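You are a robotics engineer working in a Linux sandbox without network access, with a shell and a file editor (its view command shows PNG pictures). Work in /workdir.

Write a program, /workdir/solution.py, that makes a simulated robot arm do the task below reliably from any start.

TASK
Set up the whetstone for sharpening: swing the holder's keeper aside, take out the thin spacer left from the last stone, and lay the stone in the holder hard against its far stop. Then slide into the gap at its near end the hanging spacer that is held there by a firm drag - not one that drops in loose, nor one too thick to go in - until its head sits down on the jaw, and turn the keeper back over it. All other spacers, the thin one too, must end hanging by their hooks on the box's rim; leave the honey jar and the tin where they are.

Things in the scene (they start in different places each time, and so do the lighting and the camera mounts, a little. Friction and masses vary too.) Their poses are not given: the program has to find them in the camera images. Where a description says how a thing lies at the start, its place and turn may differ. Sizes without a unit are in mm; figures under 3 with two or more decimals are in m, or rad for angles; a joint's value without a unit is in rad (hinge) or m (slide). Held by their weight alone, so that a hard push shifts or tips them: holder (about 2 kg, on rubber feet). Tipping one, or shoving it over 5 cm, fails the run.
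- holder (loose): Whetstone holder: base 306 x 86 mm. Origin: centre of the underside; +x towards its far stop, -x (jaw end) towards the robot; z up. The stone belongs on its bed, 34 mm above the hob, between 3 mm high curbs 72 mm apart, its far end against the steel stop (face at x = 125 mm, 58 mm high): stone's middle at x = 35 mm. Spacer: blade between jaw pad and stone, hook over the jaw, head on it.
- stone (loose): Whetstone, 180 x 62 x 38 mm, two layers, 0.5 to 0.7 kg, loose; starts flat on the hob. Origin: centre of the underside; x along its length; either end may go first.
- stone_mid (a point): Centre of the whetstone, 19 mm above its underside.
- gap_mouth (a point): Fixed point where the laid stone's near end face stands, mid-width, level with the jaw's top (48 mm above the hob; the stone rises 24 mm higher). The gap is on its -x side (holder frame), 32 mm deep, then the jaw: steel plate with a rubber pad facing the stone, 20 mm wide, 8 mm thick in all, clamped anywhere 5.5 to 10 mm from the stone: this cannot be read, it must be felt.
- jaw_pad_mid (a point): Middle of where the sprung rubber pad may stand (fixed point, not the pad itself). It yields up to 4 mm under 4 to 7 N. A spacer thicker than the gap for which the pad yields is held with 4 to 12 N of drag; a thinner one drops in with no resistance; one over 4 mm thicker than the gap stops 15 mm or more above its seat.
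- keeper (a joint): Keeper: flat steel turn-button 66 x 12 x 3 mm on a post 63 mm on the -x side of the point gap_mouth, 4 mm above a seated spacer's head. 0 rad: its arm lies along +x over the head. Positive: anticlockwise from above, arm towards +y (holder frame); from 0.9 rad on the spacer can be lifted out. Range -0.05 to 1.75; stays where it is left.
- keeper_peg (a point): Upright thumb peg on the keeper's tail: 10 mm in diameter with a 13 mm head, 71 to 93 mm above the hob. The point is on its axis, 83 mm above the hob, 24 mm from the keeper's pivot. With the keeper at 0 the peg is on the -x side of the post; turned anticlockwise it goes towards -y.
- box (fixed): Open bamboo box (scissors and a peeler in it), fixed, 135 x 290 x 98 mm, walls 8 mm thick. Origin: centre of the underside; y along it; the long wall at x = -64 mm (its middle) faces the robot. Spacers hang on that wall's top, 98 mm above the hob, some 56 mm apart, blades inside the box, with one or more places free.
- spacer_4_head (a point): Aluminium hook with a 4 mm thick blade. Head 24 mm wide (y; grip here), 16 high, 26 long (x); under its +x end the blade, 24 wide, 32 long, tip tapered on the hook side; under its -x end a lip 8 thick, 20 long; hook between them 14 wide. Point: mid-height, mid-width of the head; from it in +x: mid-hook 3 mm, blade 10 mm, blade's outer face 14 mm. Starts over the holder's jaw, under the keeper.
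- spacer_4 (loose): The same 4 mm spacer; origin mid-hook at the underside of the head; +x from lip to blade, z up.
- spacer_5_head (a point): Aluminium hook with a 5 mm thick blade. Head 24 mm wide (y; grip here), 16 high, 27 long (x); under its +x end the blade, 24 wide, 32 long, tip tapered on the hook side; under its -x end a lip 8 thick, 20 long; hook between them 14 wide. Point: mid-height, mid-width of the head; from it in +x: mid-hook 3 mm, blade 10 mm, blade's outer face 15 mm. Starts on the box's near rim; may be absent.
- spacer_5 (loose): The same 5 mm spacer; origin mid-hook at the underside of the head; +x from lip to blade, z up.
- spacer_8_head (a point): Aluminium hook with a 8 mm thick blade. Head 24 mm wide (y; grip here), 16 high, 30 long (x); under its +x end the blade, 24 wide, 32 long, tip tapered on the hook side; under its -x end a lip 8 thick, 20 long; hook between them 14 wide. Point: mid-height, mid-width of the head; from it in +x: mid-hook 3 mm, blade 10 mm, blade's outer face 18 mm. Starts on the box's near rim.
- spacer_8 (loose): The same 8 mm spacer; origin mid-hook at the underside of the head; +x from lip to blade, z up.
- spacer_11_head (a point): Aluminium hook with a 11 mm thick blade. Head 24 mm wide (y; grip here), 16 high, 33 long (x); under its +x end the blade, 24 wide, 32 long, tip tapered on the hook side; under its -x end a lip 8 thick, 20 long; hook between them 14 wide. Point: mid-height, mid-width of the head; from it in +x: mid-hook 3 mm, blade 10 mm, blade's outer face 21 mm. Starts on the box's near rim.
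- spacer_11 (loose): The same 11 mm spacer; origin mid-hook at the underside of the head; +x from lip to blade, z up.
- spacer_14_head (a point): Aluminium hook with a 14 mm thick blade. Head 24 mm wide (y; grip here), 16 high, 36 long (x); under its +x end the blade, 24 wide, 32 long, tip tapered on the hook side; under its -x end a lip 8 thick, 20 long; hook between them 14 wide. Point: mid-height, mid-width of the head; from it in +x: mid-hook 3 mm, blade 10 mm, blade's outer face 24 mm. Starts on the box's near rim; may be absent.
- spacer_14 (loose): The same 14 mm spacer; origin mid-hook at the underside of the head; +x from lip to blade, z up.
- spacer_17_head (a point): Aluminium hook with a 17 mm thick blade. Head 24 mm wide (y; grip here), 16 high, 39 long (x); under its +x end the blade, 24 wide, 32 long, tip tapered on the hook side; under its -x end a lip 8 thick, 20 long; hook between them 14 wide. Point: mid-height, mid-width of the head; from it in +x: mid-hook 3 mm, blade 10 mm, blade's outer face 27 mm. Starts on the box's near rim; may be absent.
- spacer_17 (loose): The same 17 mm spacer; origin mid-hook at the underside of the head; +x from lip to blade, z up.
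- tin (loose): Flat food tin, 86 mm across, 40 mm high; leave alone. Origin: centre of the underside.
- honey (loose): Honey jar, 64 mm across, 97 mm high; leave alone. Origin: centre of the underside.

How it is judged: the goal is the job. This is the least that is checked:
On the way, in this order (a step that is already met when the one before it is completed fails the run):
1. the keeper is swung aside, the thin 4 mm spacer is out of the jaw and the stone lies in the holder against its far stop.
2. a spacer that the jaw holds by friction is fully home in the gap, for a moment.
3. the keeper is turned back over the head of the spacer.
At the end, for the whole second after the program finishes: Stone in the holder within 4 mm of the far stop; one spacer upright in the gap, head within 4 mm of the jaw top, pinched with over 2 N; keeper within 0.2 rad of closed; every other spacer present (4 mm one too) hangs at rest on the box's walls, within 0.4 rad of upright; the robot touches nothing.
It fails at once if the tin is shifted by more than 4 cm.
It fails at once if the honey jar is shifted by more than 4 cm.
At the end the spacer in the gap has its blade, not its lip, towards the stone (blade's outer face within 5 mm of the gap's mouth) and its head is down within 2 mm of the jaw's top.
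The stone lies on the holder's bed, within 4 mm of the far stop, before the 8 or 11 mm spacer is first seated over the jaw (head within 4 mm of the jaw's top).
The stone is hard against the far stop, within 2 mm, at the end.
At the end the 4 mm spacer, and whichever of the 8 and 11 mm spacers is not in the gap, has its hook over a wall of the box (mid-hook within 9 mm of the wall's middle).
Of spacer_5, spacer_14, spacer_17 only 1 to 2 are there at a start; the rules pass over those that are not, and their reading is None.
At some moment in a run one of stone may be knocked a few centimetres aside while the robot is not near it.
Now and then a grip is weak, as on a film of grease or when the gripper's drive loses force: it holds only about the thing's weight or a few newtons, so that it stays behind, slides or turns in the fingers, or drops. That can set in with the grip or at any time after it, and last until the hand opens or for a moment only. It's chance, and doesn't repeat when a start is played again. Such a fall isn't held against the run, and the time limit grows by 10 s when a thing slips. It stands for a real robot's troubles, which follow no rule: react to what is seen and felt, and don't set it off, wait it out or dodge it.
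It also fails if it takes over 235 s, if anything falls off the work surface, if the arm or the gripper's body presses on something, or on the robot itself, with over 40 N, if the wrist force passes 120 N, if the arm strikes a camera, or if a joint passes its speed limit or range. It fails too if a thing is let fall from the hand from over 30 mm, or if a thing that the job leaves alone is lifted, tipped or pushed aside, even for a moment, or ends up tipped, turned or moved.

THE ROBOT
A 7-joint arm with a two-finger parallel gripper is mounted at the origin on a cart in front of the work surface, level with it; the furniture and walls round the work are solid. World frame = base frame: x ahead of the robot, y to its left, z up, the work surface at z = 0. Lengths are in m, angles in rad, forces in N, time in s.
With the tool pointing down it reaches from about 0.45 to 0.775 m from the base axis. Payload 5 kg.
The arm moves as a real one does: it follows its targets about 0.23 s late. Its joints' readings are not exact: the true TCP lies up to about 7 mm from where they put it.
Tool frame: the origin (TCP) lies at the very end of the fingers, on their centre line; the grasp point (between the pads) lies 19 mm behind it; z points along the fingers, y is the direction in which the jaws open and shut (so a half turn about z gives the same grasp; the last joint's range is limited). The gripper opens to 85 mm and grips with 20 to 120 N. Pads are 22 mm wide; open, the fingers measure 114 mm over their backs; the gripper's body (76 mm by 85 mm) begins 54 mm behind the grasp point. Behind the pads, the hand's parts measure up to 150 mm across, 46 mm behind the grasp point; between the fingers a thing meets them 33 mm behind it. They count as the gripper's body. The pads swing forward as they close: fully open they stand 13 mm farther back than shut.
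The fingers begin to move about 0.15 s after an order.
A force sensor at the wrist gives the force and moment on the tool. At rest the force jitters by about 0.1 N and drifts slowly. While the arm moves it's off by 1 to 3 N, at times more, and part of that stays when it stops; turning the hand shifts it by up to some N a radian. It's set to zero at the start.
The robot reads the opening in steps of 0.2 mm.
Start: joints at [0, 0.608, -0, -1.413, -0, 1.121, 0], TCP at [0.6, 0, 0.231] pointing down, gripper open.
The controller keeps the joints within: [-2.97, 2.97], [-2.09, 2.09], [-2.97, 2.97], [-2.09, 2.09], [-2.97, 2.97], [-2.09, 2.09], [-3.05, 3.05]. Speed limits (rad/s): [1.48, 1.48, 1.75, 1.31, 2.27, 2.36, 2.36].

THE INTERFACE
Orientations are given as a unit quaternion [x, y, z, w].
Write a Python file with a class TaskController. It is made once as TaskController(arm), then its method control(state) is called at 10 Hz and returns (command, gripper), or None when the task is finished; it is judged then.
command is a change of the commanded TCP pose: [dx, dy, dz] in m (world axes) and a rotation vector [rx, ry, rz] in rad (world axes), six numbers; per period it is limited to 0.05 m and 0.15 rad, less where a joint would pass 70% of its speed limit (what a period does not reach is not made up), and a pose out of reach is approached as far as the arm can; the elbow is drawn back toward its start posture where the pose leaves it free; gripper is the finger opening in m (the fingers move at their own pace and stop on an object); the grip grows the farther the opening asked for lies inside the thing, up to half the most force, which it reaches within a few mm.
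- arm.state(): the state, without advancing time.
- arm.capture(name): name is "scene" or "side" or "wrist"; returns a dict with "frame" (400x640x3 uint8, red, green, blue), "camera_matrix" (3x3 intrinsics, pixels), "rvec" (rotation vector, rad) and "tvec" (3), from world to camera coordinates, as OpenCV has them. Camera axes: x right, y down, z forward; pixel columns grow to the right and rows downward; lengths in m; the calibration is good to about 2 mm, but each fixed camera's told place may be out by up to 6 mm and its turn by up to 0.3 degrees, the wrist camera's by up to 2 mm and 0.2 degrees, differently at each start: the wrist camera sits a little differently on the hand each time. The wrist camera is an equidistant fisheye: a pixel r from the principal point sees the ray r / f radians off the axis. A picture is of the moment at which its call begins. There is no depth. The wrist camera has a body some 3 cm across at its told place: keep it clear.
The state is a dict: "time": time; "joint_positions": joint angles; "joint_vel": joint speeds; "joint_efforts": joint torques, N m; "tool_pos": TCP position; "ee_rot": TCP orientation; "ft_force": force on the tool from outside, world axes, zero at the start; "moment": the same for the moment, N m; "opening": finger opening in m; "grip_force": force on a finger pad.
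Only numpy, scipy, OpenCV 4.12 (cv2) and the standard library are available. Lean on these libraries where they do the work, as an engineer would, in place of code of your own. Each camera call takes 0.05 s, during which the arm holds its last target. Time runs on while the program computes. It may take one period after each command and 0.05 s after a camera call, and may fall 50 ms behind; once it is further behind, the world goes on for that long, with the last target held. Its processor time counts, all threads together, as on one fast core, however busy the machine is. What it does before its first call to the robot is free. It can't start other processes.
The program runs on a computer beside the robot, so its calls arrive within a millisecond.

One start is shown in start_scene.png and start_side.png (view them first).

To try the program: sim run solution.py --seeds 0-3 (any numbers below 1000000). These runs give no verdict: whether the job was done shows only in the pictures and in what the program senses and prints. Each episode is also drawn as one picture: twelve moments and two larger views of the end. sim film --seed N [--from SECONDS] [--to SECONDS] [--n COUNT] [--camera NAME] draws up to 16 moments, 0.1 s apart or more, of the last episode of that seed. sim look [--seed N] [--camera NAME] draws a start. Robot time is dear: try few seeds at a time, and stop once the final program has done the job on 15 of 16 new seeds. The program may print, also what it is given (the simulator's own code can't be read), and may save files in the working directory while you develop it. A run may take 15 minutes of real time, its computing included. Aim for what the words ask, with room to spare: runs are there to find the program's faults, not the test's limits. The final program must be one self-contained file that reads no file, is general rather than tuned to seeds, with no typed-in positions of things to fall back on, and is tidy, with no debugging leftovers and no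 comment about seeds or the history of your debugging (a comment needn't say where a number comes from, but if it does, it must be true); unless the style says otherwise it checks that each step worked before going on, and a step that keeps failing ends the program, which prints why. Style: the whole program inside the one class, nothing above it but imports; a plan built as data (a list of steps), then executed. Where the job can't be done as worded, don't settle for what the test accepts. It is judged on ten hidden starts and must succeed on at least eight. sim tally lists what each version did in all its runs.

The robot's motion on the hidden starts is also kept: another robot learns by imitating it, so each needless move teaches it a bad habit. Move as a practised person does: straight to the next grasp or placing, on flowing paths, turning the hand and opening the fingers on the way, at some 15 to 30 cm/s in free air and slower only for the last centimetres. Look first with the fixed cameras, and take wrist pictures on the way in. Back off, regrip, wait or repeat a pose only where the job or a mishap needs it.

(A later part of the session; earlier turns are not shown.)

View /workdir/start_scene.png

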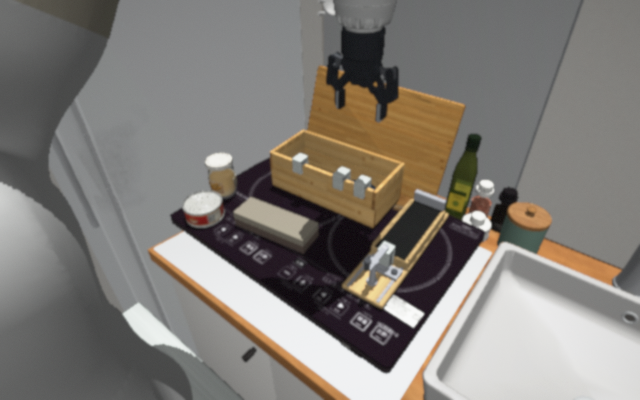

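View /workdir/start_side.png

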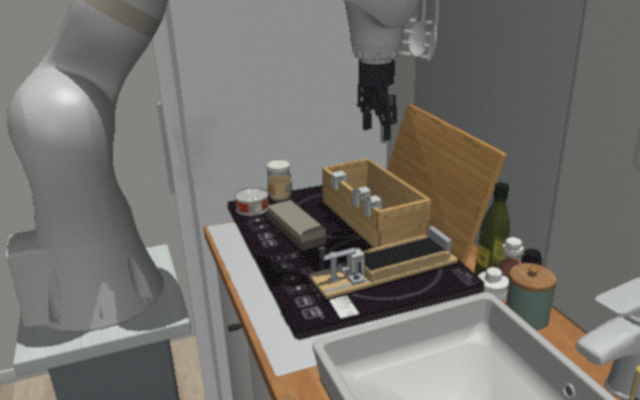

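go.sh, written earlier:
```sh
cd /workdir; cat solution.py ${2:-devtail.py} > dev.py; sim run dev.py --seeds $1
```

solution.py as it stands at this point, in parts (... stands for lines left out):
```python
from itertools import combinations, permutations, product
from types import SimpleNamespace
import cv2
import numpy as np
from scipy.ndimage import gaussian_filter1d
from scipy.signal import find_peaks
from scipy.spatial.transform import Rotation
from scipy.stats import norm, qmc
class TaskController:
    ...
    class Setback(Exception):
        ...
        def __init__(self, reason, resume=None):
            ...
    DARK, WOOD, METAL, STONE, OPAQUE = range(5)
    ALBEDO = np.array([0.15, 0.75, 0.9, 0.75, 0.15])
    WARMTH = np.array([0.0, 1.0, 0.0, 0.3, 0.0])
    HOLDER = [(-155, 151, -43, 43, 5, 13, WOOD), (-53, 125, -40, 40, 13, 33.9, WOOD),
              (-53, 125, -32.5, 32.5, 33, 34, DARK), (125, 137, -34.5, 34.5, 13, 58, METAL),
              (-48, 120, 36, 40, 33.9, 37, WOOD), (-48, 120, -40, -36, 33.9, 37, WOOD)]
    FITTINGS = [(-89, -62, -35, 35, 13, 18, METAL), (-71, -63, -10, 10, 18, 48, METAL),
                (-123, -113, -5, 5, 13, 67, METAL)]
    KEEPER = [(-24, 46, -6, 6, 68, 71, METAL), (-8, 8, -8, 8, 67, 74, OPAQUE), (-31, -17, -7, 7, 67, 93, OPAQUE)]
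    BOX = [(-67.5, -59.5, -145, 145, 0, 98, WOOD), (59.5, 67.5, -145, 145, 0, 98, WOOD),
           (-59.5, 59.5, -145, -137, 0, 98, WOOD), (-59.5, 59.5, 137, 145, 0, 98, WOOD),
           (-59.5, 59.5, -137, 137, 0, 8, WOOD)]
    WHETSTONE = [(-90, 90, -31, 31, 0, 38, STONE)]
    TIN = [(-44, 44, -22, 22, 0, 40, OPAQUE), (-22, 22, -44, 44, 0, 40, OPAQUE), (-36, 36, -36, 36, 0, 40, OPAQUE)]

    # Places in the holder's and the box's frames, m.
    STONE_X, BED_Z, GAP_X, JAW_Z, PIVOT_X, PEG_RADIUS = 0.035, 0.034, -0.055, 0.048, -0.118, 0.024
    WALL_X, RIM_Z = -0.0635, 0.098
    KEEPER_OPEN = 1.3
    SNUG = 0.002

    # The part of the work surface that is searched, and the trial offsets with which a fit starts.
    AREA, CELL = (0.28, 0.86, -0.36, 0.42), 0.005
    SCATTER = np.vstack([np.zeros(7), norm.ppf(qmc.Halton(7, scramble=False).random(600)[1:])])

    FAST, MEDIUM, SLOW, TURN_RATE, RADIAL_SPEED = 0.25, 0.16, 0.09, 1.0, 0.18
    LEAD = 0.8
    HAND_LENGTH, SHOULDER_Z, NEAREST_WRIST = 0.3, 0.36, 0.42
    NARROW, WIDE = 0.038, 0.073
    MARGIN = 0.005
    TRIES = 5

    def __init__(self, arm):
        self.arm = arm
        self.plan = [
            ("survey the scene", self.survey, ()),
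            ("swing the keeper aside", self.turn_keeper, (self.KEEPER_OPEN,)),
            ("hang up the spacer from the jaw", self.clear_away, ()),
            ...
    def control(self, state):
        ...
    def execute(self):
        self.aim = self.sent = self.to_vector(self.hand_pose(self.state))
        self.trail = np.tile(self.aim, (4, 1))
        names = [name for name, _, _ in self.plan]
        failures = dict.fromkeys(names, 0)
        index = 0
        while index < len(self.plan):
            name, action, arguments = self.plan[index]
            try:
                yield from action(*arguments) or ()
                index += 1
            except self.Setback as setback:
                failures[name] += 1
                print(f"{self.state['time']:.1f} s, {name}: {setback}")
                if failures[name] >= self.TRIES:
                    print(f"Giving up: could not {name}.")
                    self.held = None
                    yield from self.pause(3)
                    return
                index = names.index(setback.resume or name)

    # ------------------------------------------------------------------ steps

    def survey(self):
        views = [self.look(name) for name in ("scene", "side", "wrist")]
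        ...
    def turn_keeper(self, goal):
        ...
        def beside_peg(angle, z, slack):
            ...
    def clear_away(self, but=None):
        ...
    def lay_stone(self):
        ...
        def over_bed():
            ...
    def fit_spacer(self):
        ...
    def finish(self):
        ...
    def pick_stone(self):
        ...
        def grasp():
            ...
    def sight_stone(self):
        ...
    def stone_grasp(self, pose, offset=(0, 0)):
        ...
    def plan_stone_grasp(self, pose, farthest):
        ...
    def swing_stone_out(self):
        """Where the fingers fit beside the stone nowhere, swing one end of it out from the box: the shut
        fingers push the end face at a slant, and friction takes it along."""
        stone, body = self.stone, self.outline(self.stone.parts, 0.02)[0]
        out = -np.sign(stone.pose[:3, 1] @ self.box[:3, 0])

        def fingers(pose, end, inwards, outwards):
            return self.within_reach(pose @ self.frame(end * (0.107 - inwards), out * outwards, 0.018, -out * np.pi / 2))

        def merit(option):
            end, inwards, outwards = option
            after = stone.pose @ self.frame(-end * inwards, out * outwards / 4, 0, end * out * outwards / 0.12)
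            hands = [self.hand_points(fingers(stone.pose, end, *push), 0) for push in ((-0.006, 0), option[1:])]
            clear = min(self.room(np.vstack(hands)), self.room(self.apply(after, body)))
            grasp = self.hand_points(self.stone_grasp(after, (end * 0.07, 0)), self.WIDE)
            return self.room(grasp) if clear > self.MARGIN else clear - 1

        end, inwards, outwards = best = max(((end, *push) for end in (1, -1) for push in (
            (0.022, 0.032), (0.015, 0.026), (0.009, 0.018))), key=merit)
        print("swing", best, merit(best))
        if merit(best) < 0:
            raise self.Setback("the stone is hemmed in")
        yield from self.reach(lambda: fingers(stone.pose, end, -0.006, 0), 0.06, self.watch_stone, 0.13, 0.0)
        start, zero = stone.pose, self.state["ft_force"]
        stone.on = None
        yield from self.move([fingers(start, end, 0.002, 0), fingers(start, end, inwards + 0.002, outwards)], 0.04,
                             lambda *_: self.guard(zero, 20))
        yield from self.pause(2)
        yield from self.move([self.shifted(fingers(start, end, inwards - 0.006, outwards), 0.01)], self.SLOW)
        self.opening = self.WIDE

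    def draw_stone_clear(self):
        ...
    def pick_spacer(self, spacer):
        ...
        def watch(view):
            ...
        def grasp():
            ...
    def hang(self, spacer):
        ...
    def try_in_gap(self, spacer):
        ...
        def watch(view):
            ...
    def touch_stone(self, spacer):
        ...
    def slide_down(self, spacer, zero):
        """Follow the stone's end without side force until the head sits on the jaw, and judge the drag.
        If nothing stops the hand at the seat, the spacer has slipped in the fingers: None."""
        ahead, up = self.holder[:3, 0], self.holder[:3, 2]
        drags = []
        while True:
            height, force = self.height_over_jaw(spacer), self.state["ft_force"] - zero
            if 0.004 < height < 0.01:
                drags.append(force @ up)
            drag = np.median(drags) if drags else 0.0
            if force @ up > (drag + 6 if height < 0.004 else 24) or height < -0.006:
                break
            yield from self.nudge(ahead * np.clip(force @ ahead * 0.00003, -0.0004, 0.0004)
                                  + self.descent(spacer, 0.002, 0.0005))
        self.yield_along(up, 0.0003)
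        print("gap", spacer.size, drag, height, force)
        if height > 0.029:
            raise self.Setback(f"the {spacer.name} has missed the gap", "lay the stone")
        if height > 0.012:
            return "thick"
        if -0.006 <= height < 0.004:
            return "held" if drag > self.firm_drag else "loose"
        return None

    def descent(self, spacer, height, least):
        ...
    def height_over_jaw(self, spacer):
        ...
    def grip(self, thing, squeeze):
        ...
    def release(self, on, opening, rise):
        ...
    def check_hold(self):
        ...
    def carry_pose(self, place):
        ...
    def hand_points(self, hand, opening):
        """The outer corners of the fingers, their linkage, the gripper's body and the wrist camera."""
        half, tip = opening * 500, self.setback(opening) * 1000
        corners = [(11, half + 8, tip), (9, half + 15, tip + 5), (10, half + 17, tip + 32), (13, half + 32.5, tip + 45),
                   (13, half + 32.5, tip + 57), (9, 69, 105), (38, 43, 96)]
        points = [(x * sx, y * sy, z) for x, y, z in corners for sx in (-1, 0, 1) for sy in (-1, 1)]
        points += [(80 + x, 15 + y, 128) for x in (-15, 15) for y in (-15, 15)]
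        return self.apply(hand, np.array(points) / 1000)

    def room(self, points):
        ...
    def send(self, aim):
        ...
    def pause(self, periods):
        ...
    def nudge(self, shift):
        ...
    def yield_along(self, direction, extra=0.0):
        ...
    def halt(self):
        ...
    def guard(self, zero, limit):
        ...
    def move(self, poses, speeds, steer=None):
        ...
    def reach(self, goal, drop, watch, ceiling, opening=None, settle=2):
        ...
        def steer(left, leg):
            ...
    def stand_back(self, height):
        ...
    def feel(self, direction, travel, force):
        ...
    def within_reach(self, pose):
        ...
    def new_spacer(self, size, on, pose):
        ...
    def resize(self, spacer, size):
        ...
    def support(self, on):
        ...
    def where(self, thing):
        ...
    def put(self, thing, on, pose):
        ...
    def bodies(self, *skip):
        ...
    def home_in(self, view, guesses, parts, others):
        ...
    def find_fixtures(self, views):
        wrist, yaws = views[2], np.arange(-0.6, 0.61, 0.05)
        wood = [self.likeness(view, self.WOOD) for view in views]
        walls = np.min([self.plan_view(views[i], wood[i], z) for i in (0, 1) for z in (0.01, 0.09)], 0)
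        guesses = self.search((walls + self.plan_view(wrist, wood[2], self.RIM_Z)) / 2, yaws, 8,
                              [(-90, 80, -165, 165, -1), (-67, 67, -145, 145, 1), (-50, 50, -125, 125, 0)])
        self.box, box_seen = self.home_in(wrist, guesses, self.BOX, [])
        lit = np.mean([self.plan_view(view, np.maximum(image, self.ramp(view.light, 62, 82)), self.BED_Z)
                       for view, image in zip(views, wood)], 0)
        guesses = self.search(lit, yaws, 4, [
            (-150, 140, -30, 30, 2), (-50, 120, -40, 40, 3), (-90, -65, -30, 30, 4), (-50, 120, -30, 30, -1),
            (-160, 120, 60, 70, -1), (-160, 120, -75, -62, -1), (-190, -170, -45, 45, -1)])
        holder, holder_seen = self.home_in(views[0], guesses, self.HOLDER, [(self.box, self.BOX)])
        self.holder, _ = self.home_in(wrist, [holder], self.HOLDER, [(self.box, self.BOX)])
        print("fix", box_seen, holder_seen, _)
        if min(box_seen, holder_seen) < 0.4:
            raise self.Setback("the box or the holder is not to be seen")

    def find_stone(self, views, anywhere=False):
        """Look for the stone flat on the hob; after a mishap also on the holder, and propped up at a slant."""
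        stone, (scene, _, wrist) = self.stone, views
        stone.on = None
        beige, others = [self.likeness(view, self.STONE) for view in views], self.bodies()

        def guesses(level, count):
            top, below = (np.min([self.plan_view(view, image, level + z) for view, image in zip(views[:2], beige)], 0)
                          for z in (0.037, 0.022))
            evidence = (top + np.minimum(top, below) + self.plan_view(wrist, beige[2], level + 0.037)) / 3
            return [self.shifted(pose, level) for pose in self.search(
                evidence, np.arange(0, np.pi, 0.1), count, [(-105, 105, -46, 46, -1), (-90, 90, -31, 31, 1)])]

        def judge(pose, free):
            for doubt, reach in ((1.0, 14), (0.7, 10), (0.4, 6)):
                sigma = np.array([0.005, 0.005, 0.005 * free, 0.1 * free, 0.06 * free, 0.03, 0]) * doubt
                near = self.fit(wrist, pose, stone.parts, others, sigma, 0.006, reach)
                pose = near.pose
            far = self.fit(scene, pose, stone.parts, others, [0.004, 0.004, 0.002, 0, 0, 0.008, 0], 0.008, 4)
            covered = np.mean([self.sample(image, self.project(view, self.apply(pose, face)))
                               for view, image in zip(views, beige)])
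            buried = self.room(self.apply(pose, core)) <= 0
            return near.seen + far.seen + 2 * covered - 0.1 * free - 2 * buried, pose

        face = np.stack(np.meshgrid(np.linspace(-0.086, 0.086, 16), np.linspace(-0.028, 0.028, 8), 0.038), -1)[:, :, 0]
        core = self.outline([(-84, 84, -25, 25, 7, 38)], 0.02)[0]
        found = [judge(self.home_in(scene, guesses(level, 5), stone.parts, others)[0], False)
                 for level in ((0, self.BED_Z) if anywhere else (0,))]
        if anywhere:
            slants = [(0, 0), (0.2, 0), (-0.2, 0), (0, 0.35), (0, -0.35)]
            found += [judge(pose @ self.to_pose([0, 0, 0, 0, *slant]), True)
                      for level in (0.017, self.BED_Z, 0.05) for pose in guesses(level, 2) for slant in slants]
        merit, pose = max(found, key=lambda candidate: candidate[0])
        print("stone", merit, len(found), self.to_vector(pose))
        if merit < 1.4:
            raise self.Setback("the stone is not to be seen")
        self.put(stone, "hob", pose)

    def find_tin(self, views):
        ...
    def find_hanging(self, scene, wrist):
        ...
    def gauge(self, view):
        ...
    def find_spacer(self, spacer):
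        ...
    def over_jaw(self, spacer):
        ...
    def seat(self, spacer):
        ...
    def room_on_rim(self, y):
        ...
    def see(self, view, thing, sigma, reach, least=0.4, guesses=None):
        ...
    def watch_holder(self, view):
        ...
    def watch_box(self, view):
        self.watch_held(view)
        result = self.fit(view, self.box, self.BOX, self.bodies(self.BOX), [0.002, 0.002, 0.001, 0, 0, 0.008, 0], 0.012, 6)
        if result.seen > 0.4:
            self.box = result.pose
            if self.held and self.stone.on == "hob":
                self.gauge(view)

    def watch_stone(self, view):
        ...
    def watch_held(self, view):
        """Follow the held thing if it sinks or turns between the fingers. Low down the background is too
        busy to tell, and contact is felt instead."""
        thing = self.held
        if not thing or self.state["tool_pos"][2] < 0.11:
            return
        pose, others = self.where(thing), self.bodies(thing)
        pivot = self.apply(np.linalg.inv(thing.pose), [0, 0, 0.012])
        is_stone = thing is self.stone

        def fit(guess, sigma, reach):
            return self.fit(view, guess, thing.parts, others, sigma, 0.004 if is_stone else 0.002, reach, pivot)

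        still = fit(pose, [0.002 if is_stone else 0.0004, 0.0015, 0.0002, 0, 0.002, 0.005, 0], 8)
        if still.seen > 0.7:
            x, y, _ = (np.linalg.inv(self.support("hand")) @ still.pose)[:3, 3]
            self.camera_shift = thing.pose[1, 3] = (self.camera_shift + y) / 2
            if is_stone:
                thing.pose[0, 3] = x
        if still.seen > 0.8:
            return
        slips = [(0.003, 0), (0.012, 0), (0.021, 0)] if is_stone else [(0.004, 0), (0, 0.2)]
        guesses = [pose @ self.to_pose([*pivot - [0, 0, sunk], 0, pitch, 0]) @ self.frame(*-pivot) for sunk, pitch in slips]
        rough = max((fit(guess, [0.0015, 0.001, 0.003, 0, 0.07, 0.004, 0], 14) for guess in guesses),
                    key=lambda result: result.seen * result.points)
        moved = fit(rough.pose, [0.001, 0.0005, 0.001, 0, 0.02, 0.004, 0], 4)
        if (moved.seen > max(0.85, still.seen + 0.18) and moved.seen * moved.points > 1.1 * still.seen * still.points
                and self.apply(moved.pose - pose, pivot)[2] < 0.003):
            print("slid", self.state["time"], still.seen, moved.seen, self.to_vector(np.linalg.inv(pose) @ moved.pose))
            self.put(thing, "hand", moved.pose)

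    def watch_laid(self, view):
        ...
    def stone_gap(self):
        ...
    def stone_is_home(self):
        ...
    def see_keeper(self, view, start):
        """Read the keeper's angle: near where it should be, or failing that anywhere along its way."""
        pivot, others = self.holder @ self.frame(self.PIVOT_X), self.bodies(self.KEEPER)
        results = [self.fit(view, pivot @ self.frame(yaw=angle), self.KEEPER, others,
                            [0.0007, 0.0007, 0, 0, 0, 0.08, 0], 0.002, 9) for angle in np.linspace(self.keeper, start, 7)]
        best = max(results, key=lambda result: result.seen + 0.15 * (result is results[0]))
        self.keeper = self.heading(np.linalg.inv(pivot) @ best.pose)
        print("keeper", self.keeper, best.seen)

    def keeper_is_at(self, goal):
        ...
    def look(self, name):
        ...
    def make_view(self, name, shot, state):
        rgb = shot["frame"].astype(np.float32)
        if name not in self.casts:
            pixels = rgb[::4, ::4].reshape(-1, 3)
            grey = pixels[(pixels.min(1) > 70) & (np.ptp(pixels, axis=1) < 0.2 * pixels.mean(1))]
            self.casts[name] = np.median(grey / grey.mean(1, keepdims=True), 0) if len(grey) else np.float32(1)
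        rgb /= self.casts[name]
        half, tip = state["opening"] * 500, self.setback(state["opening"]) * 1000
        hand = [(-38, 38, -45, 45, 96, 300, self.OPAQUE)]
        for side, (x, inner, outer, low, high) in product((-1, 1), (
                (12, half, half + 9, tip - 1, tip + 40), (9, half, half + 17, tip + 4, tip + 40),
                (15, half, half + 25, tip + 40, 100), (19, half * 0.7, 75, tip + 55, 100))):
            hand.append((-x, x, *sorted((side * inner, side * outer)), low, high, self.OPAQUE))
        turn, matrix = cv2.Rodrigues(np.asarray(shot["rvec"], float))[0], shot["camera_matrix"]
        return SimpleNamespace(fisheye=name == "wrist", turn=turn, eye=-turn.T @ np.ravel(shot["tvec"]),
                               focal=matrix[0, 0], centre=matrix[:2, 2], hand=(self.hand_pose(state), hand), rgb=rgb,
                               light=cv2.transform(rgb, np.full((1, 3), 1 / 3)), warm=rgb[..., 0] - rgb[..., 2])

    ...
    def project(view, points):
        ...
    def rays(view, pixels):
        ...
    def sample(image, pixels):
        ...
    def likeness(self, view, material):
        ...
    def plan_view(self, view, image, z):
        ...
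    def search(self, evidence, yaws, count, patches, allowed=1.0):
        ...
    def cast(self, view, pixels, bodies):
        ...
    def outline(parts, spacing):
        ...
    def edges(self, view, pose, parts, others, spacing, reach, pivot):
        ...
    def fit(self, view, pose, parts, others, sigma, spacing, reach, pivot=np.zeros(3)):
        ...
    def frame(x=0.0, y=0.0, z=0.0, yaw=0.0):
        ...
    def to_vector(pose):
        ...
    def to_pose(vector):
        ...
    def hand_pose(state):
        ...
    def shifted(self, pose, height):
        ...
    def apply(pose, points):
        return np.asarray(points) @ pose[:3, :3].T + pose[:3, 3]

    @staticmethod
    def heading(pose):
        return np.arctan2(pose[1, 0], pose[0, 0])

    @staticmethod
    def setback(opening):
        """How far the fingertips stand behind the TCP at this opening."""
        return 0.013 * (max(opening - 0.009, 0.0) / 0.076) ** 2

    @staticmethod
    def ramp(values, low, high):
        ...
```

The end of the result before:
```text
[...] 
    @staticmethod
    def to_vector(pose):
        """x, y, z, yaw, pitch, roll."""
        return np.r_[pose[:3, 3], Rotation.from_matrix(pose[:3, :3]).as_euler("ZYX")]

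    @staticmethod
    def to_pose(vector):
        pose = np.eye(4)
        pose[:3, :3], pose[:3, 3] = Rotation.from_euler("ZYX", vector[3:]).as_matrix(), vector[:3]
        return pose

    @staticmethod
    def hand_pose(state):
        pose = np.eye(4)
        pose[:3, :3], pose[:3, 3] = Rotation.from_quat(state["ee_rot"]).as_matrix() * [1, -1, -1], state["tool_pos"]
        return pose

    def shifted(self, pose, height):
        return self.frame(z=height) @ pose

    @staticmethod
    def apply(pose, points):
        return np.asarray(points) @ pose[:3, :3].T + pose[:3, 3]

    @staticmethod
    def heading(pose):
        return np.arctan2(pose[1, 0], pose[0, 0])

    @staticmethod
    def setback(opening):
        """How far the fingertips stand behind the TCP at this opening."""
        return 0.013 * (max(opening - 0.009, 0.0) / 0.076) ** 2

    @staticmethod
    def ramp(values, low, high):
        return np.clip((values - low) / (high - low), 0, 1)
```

```bash
cd /workdir && cp solution.py v6.py && cat ed.py && python - <<'E'
import re
s=open('solution.py').read()
def r(a,b):
    global s
    assert s.count(a)==1,(a,s.count(a))
    s=s.replace(a,b)
r('        print("swing", best, merit(best))\n','')
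r('        print("gap", spacer.size, drag, height, force)\n','        self.report(f"the {spacer.name} went down to {height * 1000:.1f} mm over the jaw with {drag:.1f} N of drag")\n')
r('        print("fix", box_seen, holder_seen, _)\n','')
r('self.holder, _ = self.home_in(wrist, [holder], self.HOLDER, [(self.box, self.BOX)])','self.holder = self.home_in(wrist, [holder], self.HOLDER, [(self.box, self.BOX)])[0]')
r('        print("stone", merit, len(found), self.to_vector(pose))\n','')
r('            print("slid", self.state["time"], still.seen, moved.seen, self.to_vector(np.linalg.inv(pose) @ moved.pose))\n','            self.report(f"the {thing.name} has shifted in the fingers")\n')
r('        print("keeper", self.keeper, best.seen)\n','')
r('''print(f"{self.state['time']:.1f} s, {name}: {setback}")''','''self.report(f"{name}: {setback}")''')
r('''print(f"Giving up: could not {name}.")''','''self.report(f"giving up, could not {name}")''')
r('''                index = names.index(setback.resume or name)
''','''                index = names.index(setback.resume or name)
        self.report(f"done, stone {self.stone_gap() * 1000:.1f} mm from the stop, keeper at {self.keeper:.2f} rad")

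    def report(self, text):
        print(f"{self.state['time']:.1f} s: {text}")
''')
s=s.replace('self.setback(','self.tip_recess(')
r('def setback(opening)','def tip_recess(opening)')
r('''    KEEPER_OPEN = 1.3
    SNUG = 0.002
''','''    KEEPER_OPEN = 1.3           # rad
    SNUG = 0.002                # the stone counts as against the stop within this
''')
r('''    FAST, MEDIUM, SLOW, TURN_RATE, RADIAL_SPEED = 0.25, 0.16, 0.09, 1.0, 0.18
    LEAD = 0.8
    HAND_LENGTH, SHOULDER_Z, NEAREST_WRIST = 0.3, 0.36, 0.42
    NARROW, WIDE = 0.038, 0.073
    MARGIN = 0.005
    TRIES = 5
''','''    # Motion, in m, rad and s.
    FAST, MEDIUM, SLOW, TURN_RATE, RADIAL_SPEED = 0.25, 0.16, 0.09, 1.0, 0.18
    LEAD = 0.8                  # periods by which the target runs ahead of the path
    HAND_LENGTH, SHOULDER_Z, NEAREST_WRIST = 0.3, 0.36, 0.42
    NARROW, WIDE = 0.038, 0.073  # openings for a spacer or the peg, and for the stone
    MARGIN = 0.005              # room the hand needs beside other things
    TRIES = 5                   # failures of one step that end the program
''')
r('''            return self.within_reach(pose @ self.frame(end * (0.107 - inwards), out * outwards, 0.018, -out * np.pi / 2))
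''','''            offset = self.frame(end * (0.107 - inwards), out * outwards, 0.018, -out * np.pi / 2)
            return self.within_reach(pose @ offset)
''')
r('''        result = self.fit(view, self.box, self.BOX, self.bodies(self.BOX), [0.002, 0.002, 0.001, 0, 0, 0.008, 0], 0.012, 6)
''','''        result = self.fit(view, self.box, self.BOX, self.bodies(self.BOX),
                          [0.002, 0.002, 0.001, 0, 0, 0.008, 0], 0.012, 6)
''')
r('''        guesses = [pose @ self.to_pose([*pivot - [0, 0, sunk], 0, pitch, 0]) @ self.frame(*-pivot) for sunk, pitch in slips]
''','''        guesses = [pose @ self.to_pose([*pivot - [0, 0, sunk], 0, pitch, 0]) @ self.frame(*-pivot)
                   for sunk, pitch in slips]
''')
open('solution.py','w').write(s)
E
awk 'length>120{print FILENAME": "FNR": "length}' solution.py; python -m pyflakes solution.py 2>&1 | head; grep -n "print(" solution.py; python - <<'E'
import re
s=open('/workdir/solution.py').read()
for n in re.findall(r'def (\w+)',s)+re.findall(r'\b([A-Z_]{3,})\b',s):
    if len(re.findall(r'\b'+n+r'\b',s))<2: print('unused',n)
E
cat devtail.py; cat go.sh
```

```text
s=open('solution.py').read()
def rep(a,b,new):
    global s
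    i=s.index(a);j=s.index(b,i);s=s[:i]+new+s[j:]
def r(a,b):
    global s
    assert s.count(a)==1,(a,s.count(a));s=s.replace(a,b)
def save(): open('solution.py','w').write(s)
solution.py: 868: 122
112:        print(f"{self.state['time']:.1f} s: {text}")
unused INTER_LINEAR
unused TM_CCORR

import pickle, time, copy, traceback, builtins
Base = TaskController
class TaskController(Base):
    def __init__(s, arm):
        np.set_printoptions(precision=4,suppress=True,legacy='1.25')
        s.L=[]; s.S=[]; s.P=[]; s.F=[]; s.f=None; s.w=''; s.n=0
        global print
        def pr(*a):
            s.P.append((s.state['time'],a)); builtins.print(*[round(x,4) if isinstance(x,float) else x for x in a])
        print=pr
        Base.__init__(s, arm)
    def stack(s):
        g=s.script; n=[]
        while g is not None and hasattr(g,'gi_code'): n.append(g.gi_code.co_name); g=g.gi_yieldfrom
        return '/'.join(n[1:-1])
    def make_view(s,name,shot,state):
        if s.f is None:
            key=f"{abs(shot['tvec'][0])*1e5:.0f}"; s.key=key; s.f=open(f'd/r_{key}.pkl','wb'); builtins.print('log',key)
        s.n+=1
        s.S.append(dict(shot,frame=cv2.imencode('.jpg',shot['frame'],[cv2.IMWRITE_JPEG_QUALITY,98,cv2.IMWRITE_JPEG_SAMPLING_FACTOR,cv2.IMWRITE_JPEG_SAMPLING_FACTOR_444])[1],name=name,state=state,w=s.w,mem=pickle.loads(pickle.dumps({k:getattr(s,k) for k in ('holder','box','stone','keeper','spacers','held','camera_shift','tin','casts')}))))
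        return Base.make_view(s,name,shot,state)
    def fit(s,view,pose,parts,*a,**k):
        r=Base.fit(s,view,pose,parts,*a,**k); s.F.append((s.n-1,tuple(parts[0][:2]),pose,r)); return r
    def tamper(s,st,r): return r
    def control(s, st):
        t=time.process_time()
        try: r=s.tamper(st,Base.control(s,st))
        except Exception: builtins.print(traceback.format_exc()); r=None
        s.w=s.stack()
        s.L.append(dict(st,ref=s.aim,sent=s.sent,op=s.opening,w=s.w,cpu=time.process_time()-t))
        wk=bool(s.held) and st['grip_force']<(45 if s.held is s.stone else 25) and 'grip' not in s.w
        if wk and not getattr(s,'wk',0): builtins.print('  weak',round(st['time'],1),s.held.name,round(st['grip_force'],1),st['opening'])
        s.wk=wk
        if r is None:
            builtins.print('end gap',round(s.stone_gap()*1e3,1),[(q.size,q.on) for q in s.spacers])
            for n in ('scene','side','wrist'): s.look(n)
        pickle.dump((s.S,s.L,s.P,s.F),s.f); s.f.flush(); s.L=[]; s.S=[]; s.P=[]; s.F=[]
        return r
cd /workdir; cat solution.py ${2:-devtail.py} > dev.py; sim run dev.py --seeds $1
```

```bash
cd /workdir && sed -n 868p solution.py && python - <<'E'
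from ed import *
import ed
l=ed.s.split('\n')[867]
print(repr(l))
E
```

```text
                            [0.0007, 0.0007, 0, 0, 0, 0.08, 0], 0.002, 9) for angle in np.linspace(self.keeper, start, 7)]
'                            [0.0007, 0.0007, 0, 0, 0, 0.08, 0], 0.002, 9) for angle in np.linspace(self.keeper, start, 7)]'
```

```bash
cd /workdir && python - <<'E'
from ed import *
r('''        results = [self.fit(view, pivot @ self.frame(yaw=angle), self.KEEPER, others,
                            [0.0007, 0.0007, 0, 0, 0, 0.08, 0], 0.002, 9) for angle in np.linspace(self.keeper, start, 7)]
''','''        sigma = [0.0007, 0.0007, 0, 0, 0, 0.08, 0]
        results = [self.fit(view, pivot @ self.frame(yaw=angle), self.KEEPER, others, sigma, 0.002, 9)
                   for angle in np.linspace(self.keeper, start, 7)]
''')
save()
E
awk 'length>120' solution.py; sim run solution.py --seeds 200-207
```

```text
seed 200: ran (29.82 s, 0.33 s of it while the program computed)
  peaks (forces smoothed over 0.04 s; joint_speed as a share of its limit): {'wrist_N': 32.41, 'joint_speed': 0.46}
  printed:
    24.5 s: the 8 mm spacer went down to 0.8 mm over the jaw with 6.9 N of drag
    28.5 s: done, stone -1.8 mm from the stop, keeper at -0.01 rad
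seed 201: ran (46.23 s, 0.28 s of it while the program computed)
  peaks (forces smoothed over 0.04 s; joint_speed as a share of its limit): {'wrist_N': 48.17, 'joint_speed': 0.4}
  printed:
    25.3 s: the 8 mm spacer went down to 5.2 mm over the jaw with 0.1 N of drag
    26.2 s: fit a spacer: the 8 mm spacer slipped in the fingers or is not home
    30.9 s: the 8 mm spacer went down to 0.7 mm over the jaw with -0.4 N of drag
    40.9 s: the 11 mm spacer went down to 0.2 mm over the jaw with 5.5 N of drag
    44.9 s: done, stone -0.6 mm from the stop, keeper at 0.01 rad
seed 202: ran (44.78 s, 0.33 s of it while the program computed)
  peaks (forces smoothed over 0.04 s; joint_speed as a share of its limit): {'wrist_N': 31.39, 'joint_speed': 0.44}
  printed:
    22.8 s: fit a spacer: the stone has left its place
    39.5 s: the 8 mm spacer went down to 0.8 mm over the jaw with 6.1 N of drag
    43.5 s: done, stone -1.2 mm from the stop, keeper at 0.04 rad
seed 203: ran (40.38 s, 0.28 s of it while the program computed)
  peaks (forces smoothed over 0.04 s; joint_speed as a share of its limit): {'wrist_N': 35.76, 'joint_speed': 0.46}
  printed:
    24.7 s: the 8 mm spacer went down to 0.5 mm over the jaw with 0.2 N of drag
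    35.0 s: the 11 mm spacer went down to -0.2 mm over the jaw with 5.8 N of drag
    39.1 s: done, stone 0.2 mm from the stop, keeper at 0.01 rad
seed 204: ran (39.4 s, 0.25 s of it while the program computed)
  peaks (forces smoothed over 0.04 s; joint_speed as a share of its limit): {'wrist_N': 31.41, 'joint_speed': 0.5}
  printed:
    7.0 s: the 4 mm spacer has shifted in the fingers
    23.9 s: the 8 mm spacer went down to 0.5 mm over the jaw with -0.1 N of drag
    34.0 s: the 11 mm spacer went down to -0.3 mm over the jaw with 4.6 N of drag
    38.1 s: done, stone -2.5 mm from the stop, keeper at 0.01 rad
seed 205: ran (29.77 s, 0.32 s of it while the program computed)
  peaks (forces smoothed over 0.04 s; joint_speed as a share of its limit): {'wrist_N': 31.21, 'joint_speed': 0.45}
  printed:
    24.4 s: the 8 mm spacer went down to -0.2 mm over the jaw with 4.8 N of drag
    28.5 s: done, stone -0.8 mm from the stop, keeper at -0.04 rad
seed 206: ran (30.69 s, 0.24 s of it while the program computed)
  peaks (forces smoothed over 0.04 s; joint_speed as a share of its limit): {'wrist_N': 30.67, 'joint_speed': 0.43}
  printed:
    25.3 s: the 8 mm spacer went down to 0.1 mm over the jaw with 3.8 N of drag
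    29.4 s: done, stone -0.2 mm from the stop, keeper at -0.02 rad
seed 207: ran (47.81 s, 1.96 s of it while the program computed)
  peaks (forces smoothed over 0.04 s; joint_speed as a share of its limit): {'wrist_N': 30.01, 'joint_speed': 0.37}
  printed:
    11.3 s: lay the stone: the stone is not where it was
    18.6 s: the stone has shifted in the fingers
    31.9 s: the 8 mm spacer went down to 0.5 mm over the jaw with 1.4 N of drag
    42.5 s: the 11 mm spacer went down to 1.3 mm over the jaw with 7.6 N of drag
    46.5 s: done, stone -0.2 mm from the stop, keeper at -0.03 rad
seed 200 drawn, picture: /workdir/pics/film_125_200.png
seed 201 drawn, picture: /workdir/pics/film_125_201.png
seed 202 drawn, picture: /workdir/pics/film_125_202.png
seed 203 drawn, picture: /workdir/pics/film_125_203.png
seed 204 drawn, picture: /workdir/pics/film_125_204.png
seed 205 drawn, picture: /workdir/pics/film_125_205.png
seed 206 drawn, picture: /workdir/pics/film_125_206.png
seed 207 drawn, picture: /workdir/pics/film_125_207.png
8 run
```

View /workdir/pics/film_125_201.png

View /workdir/pics/film_125_207.png

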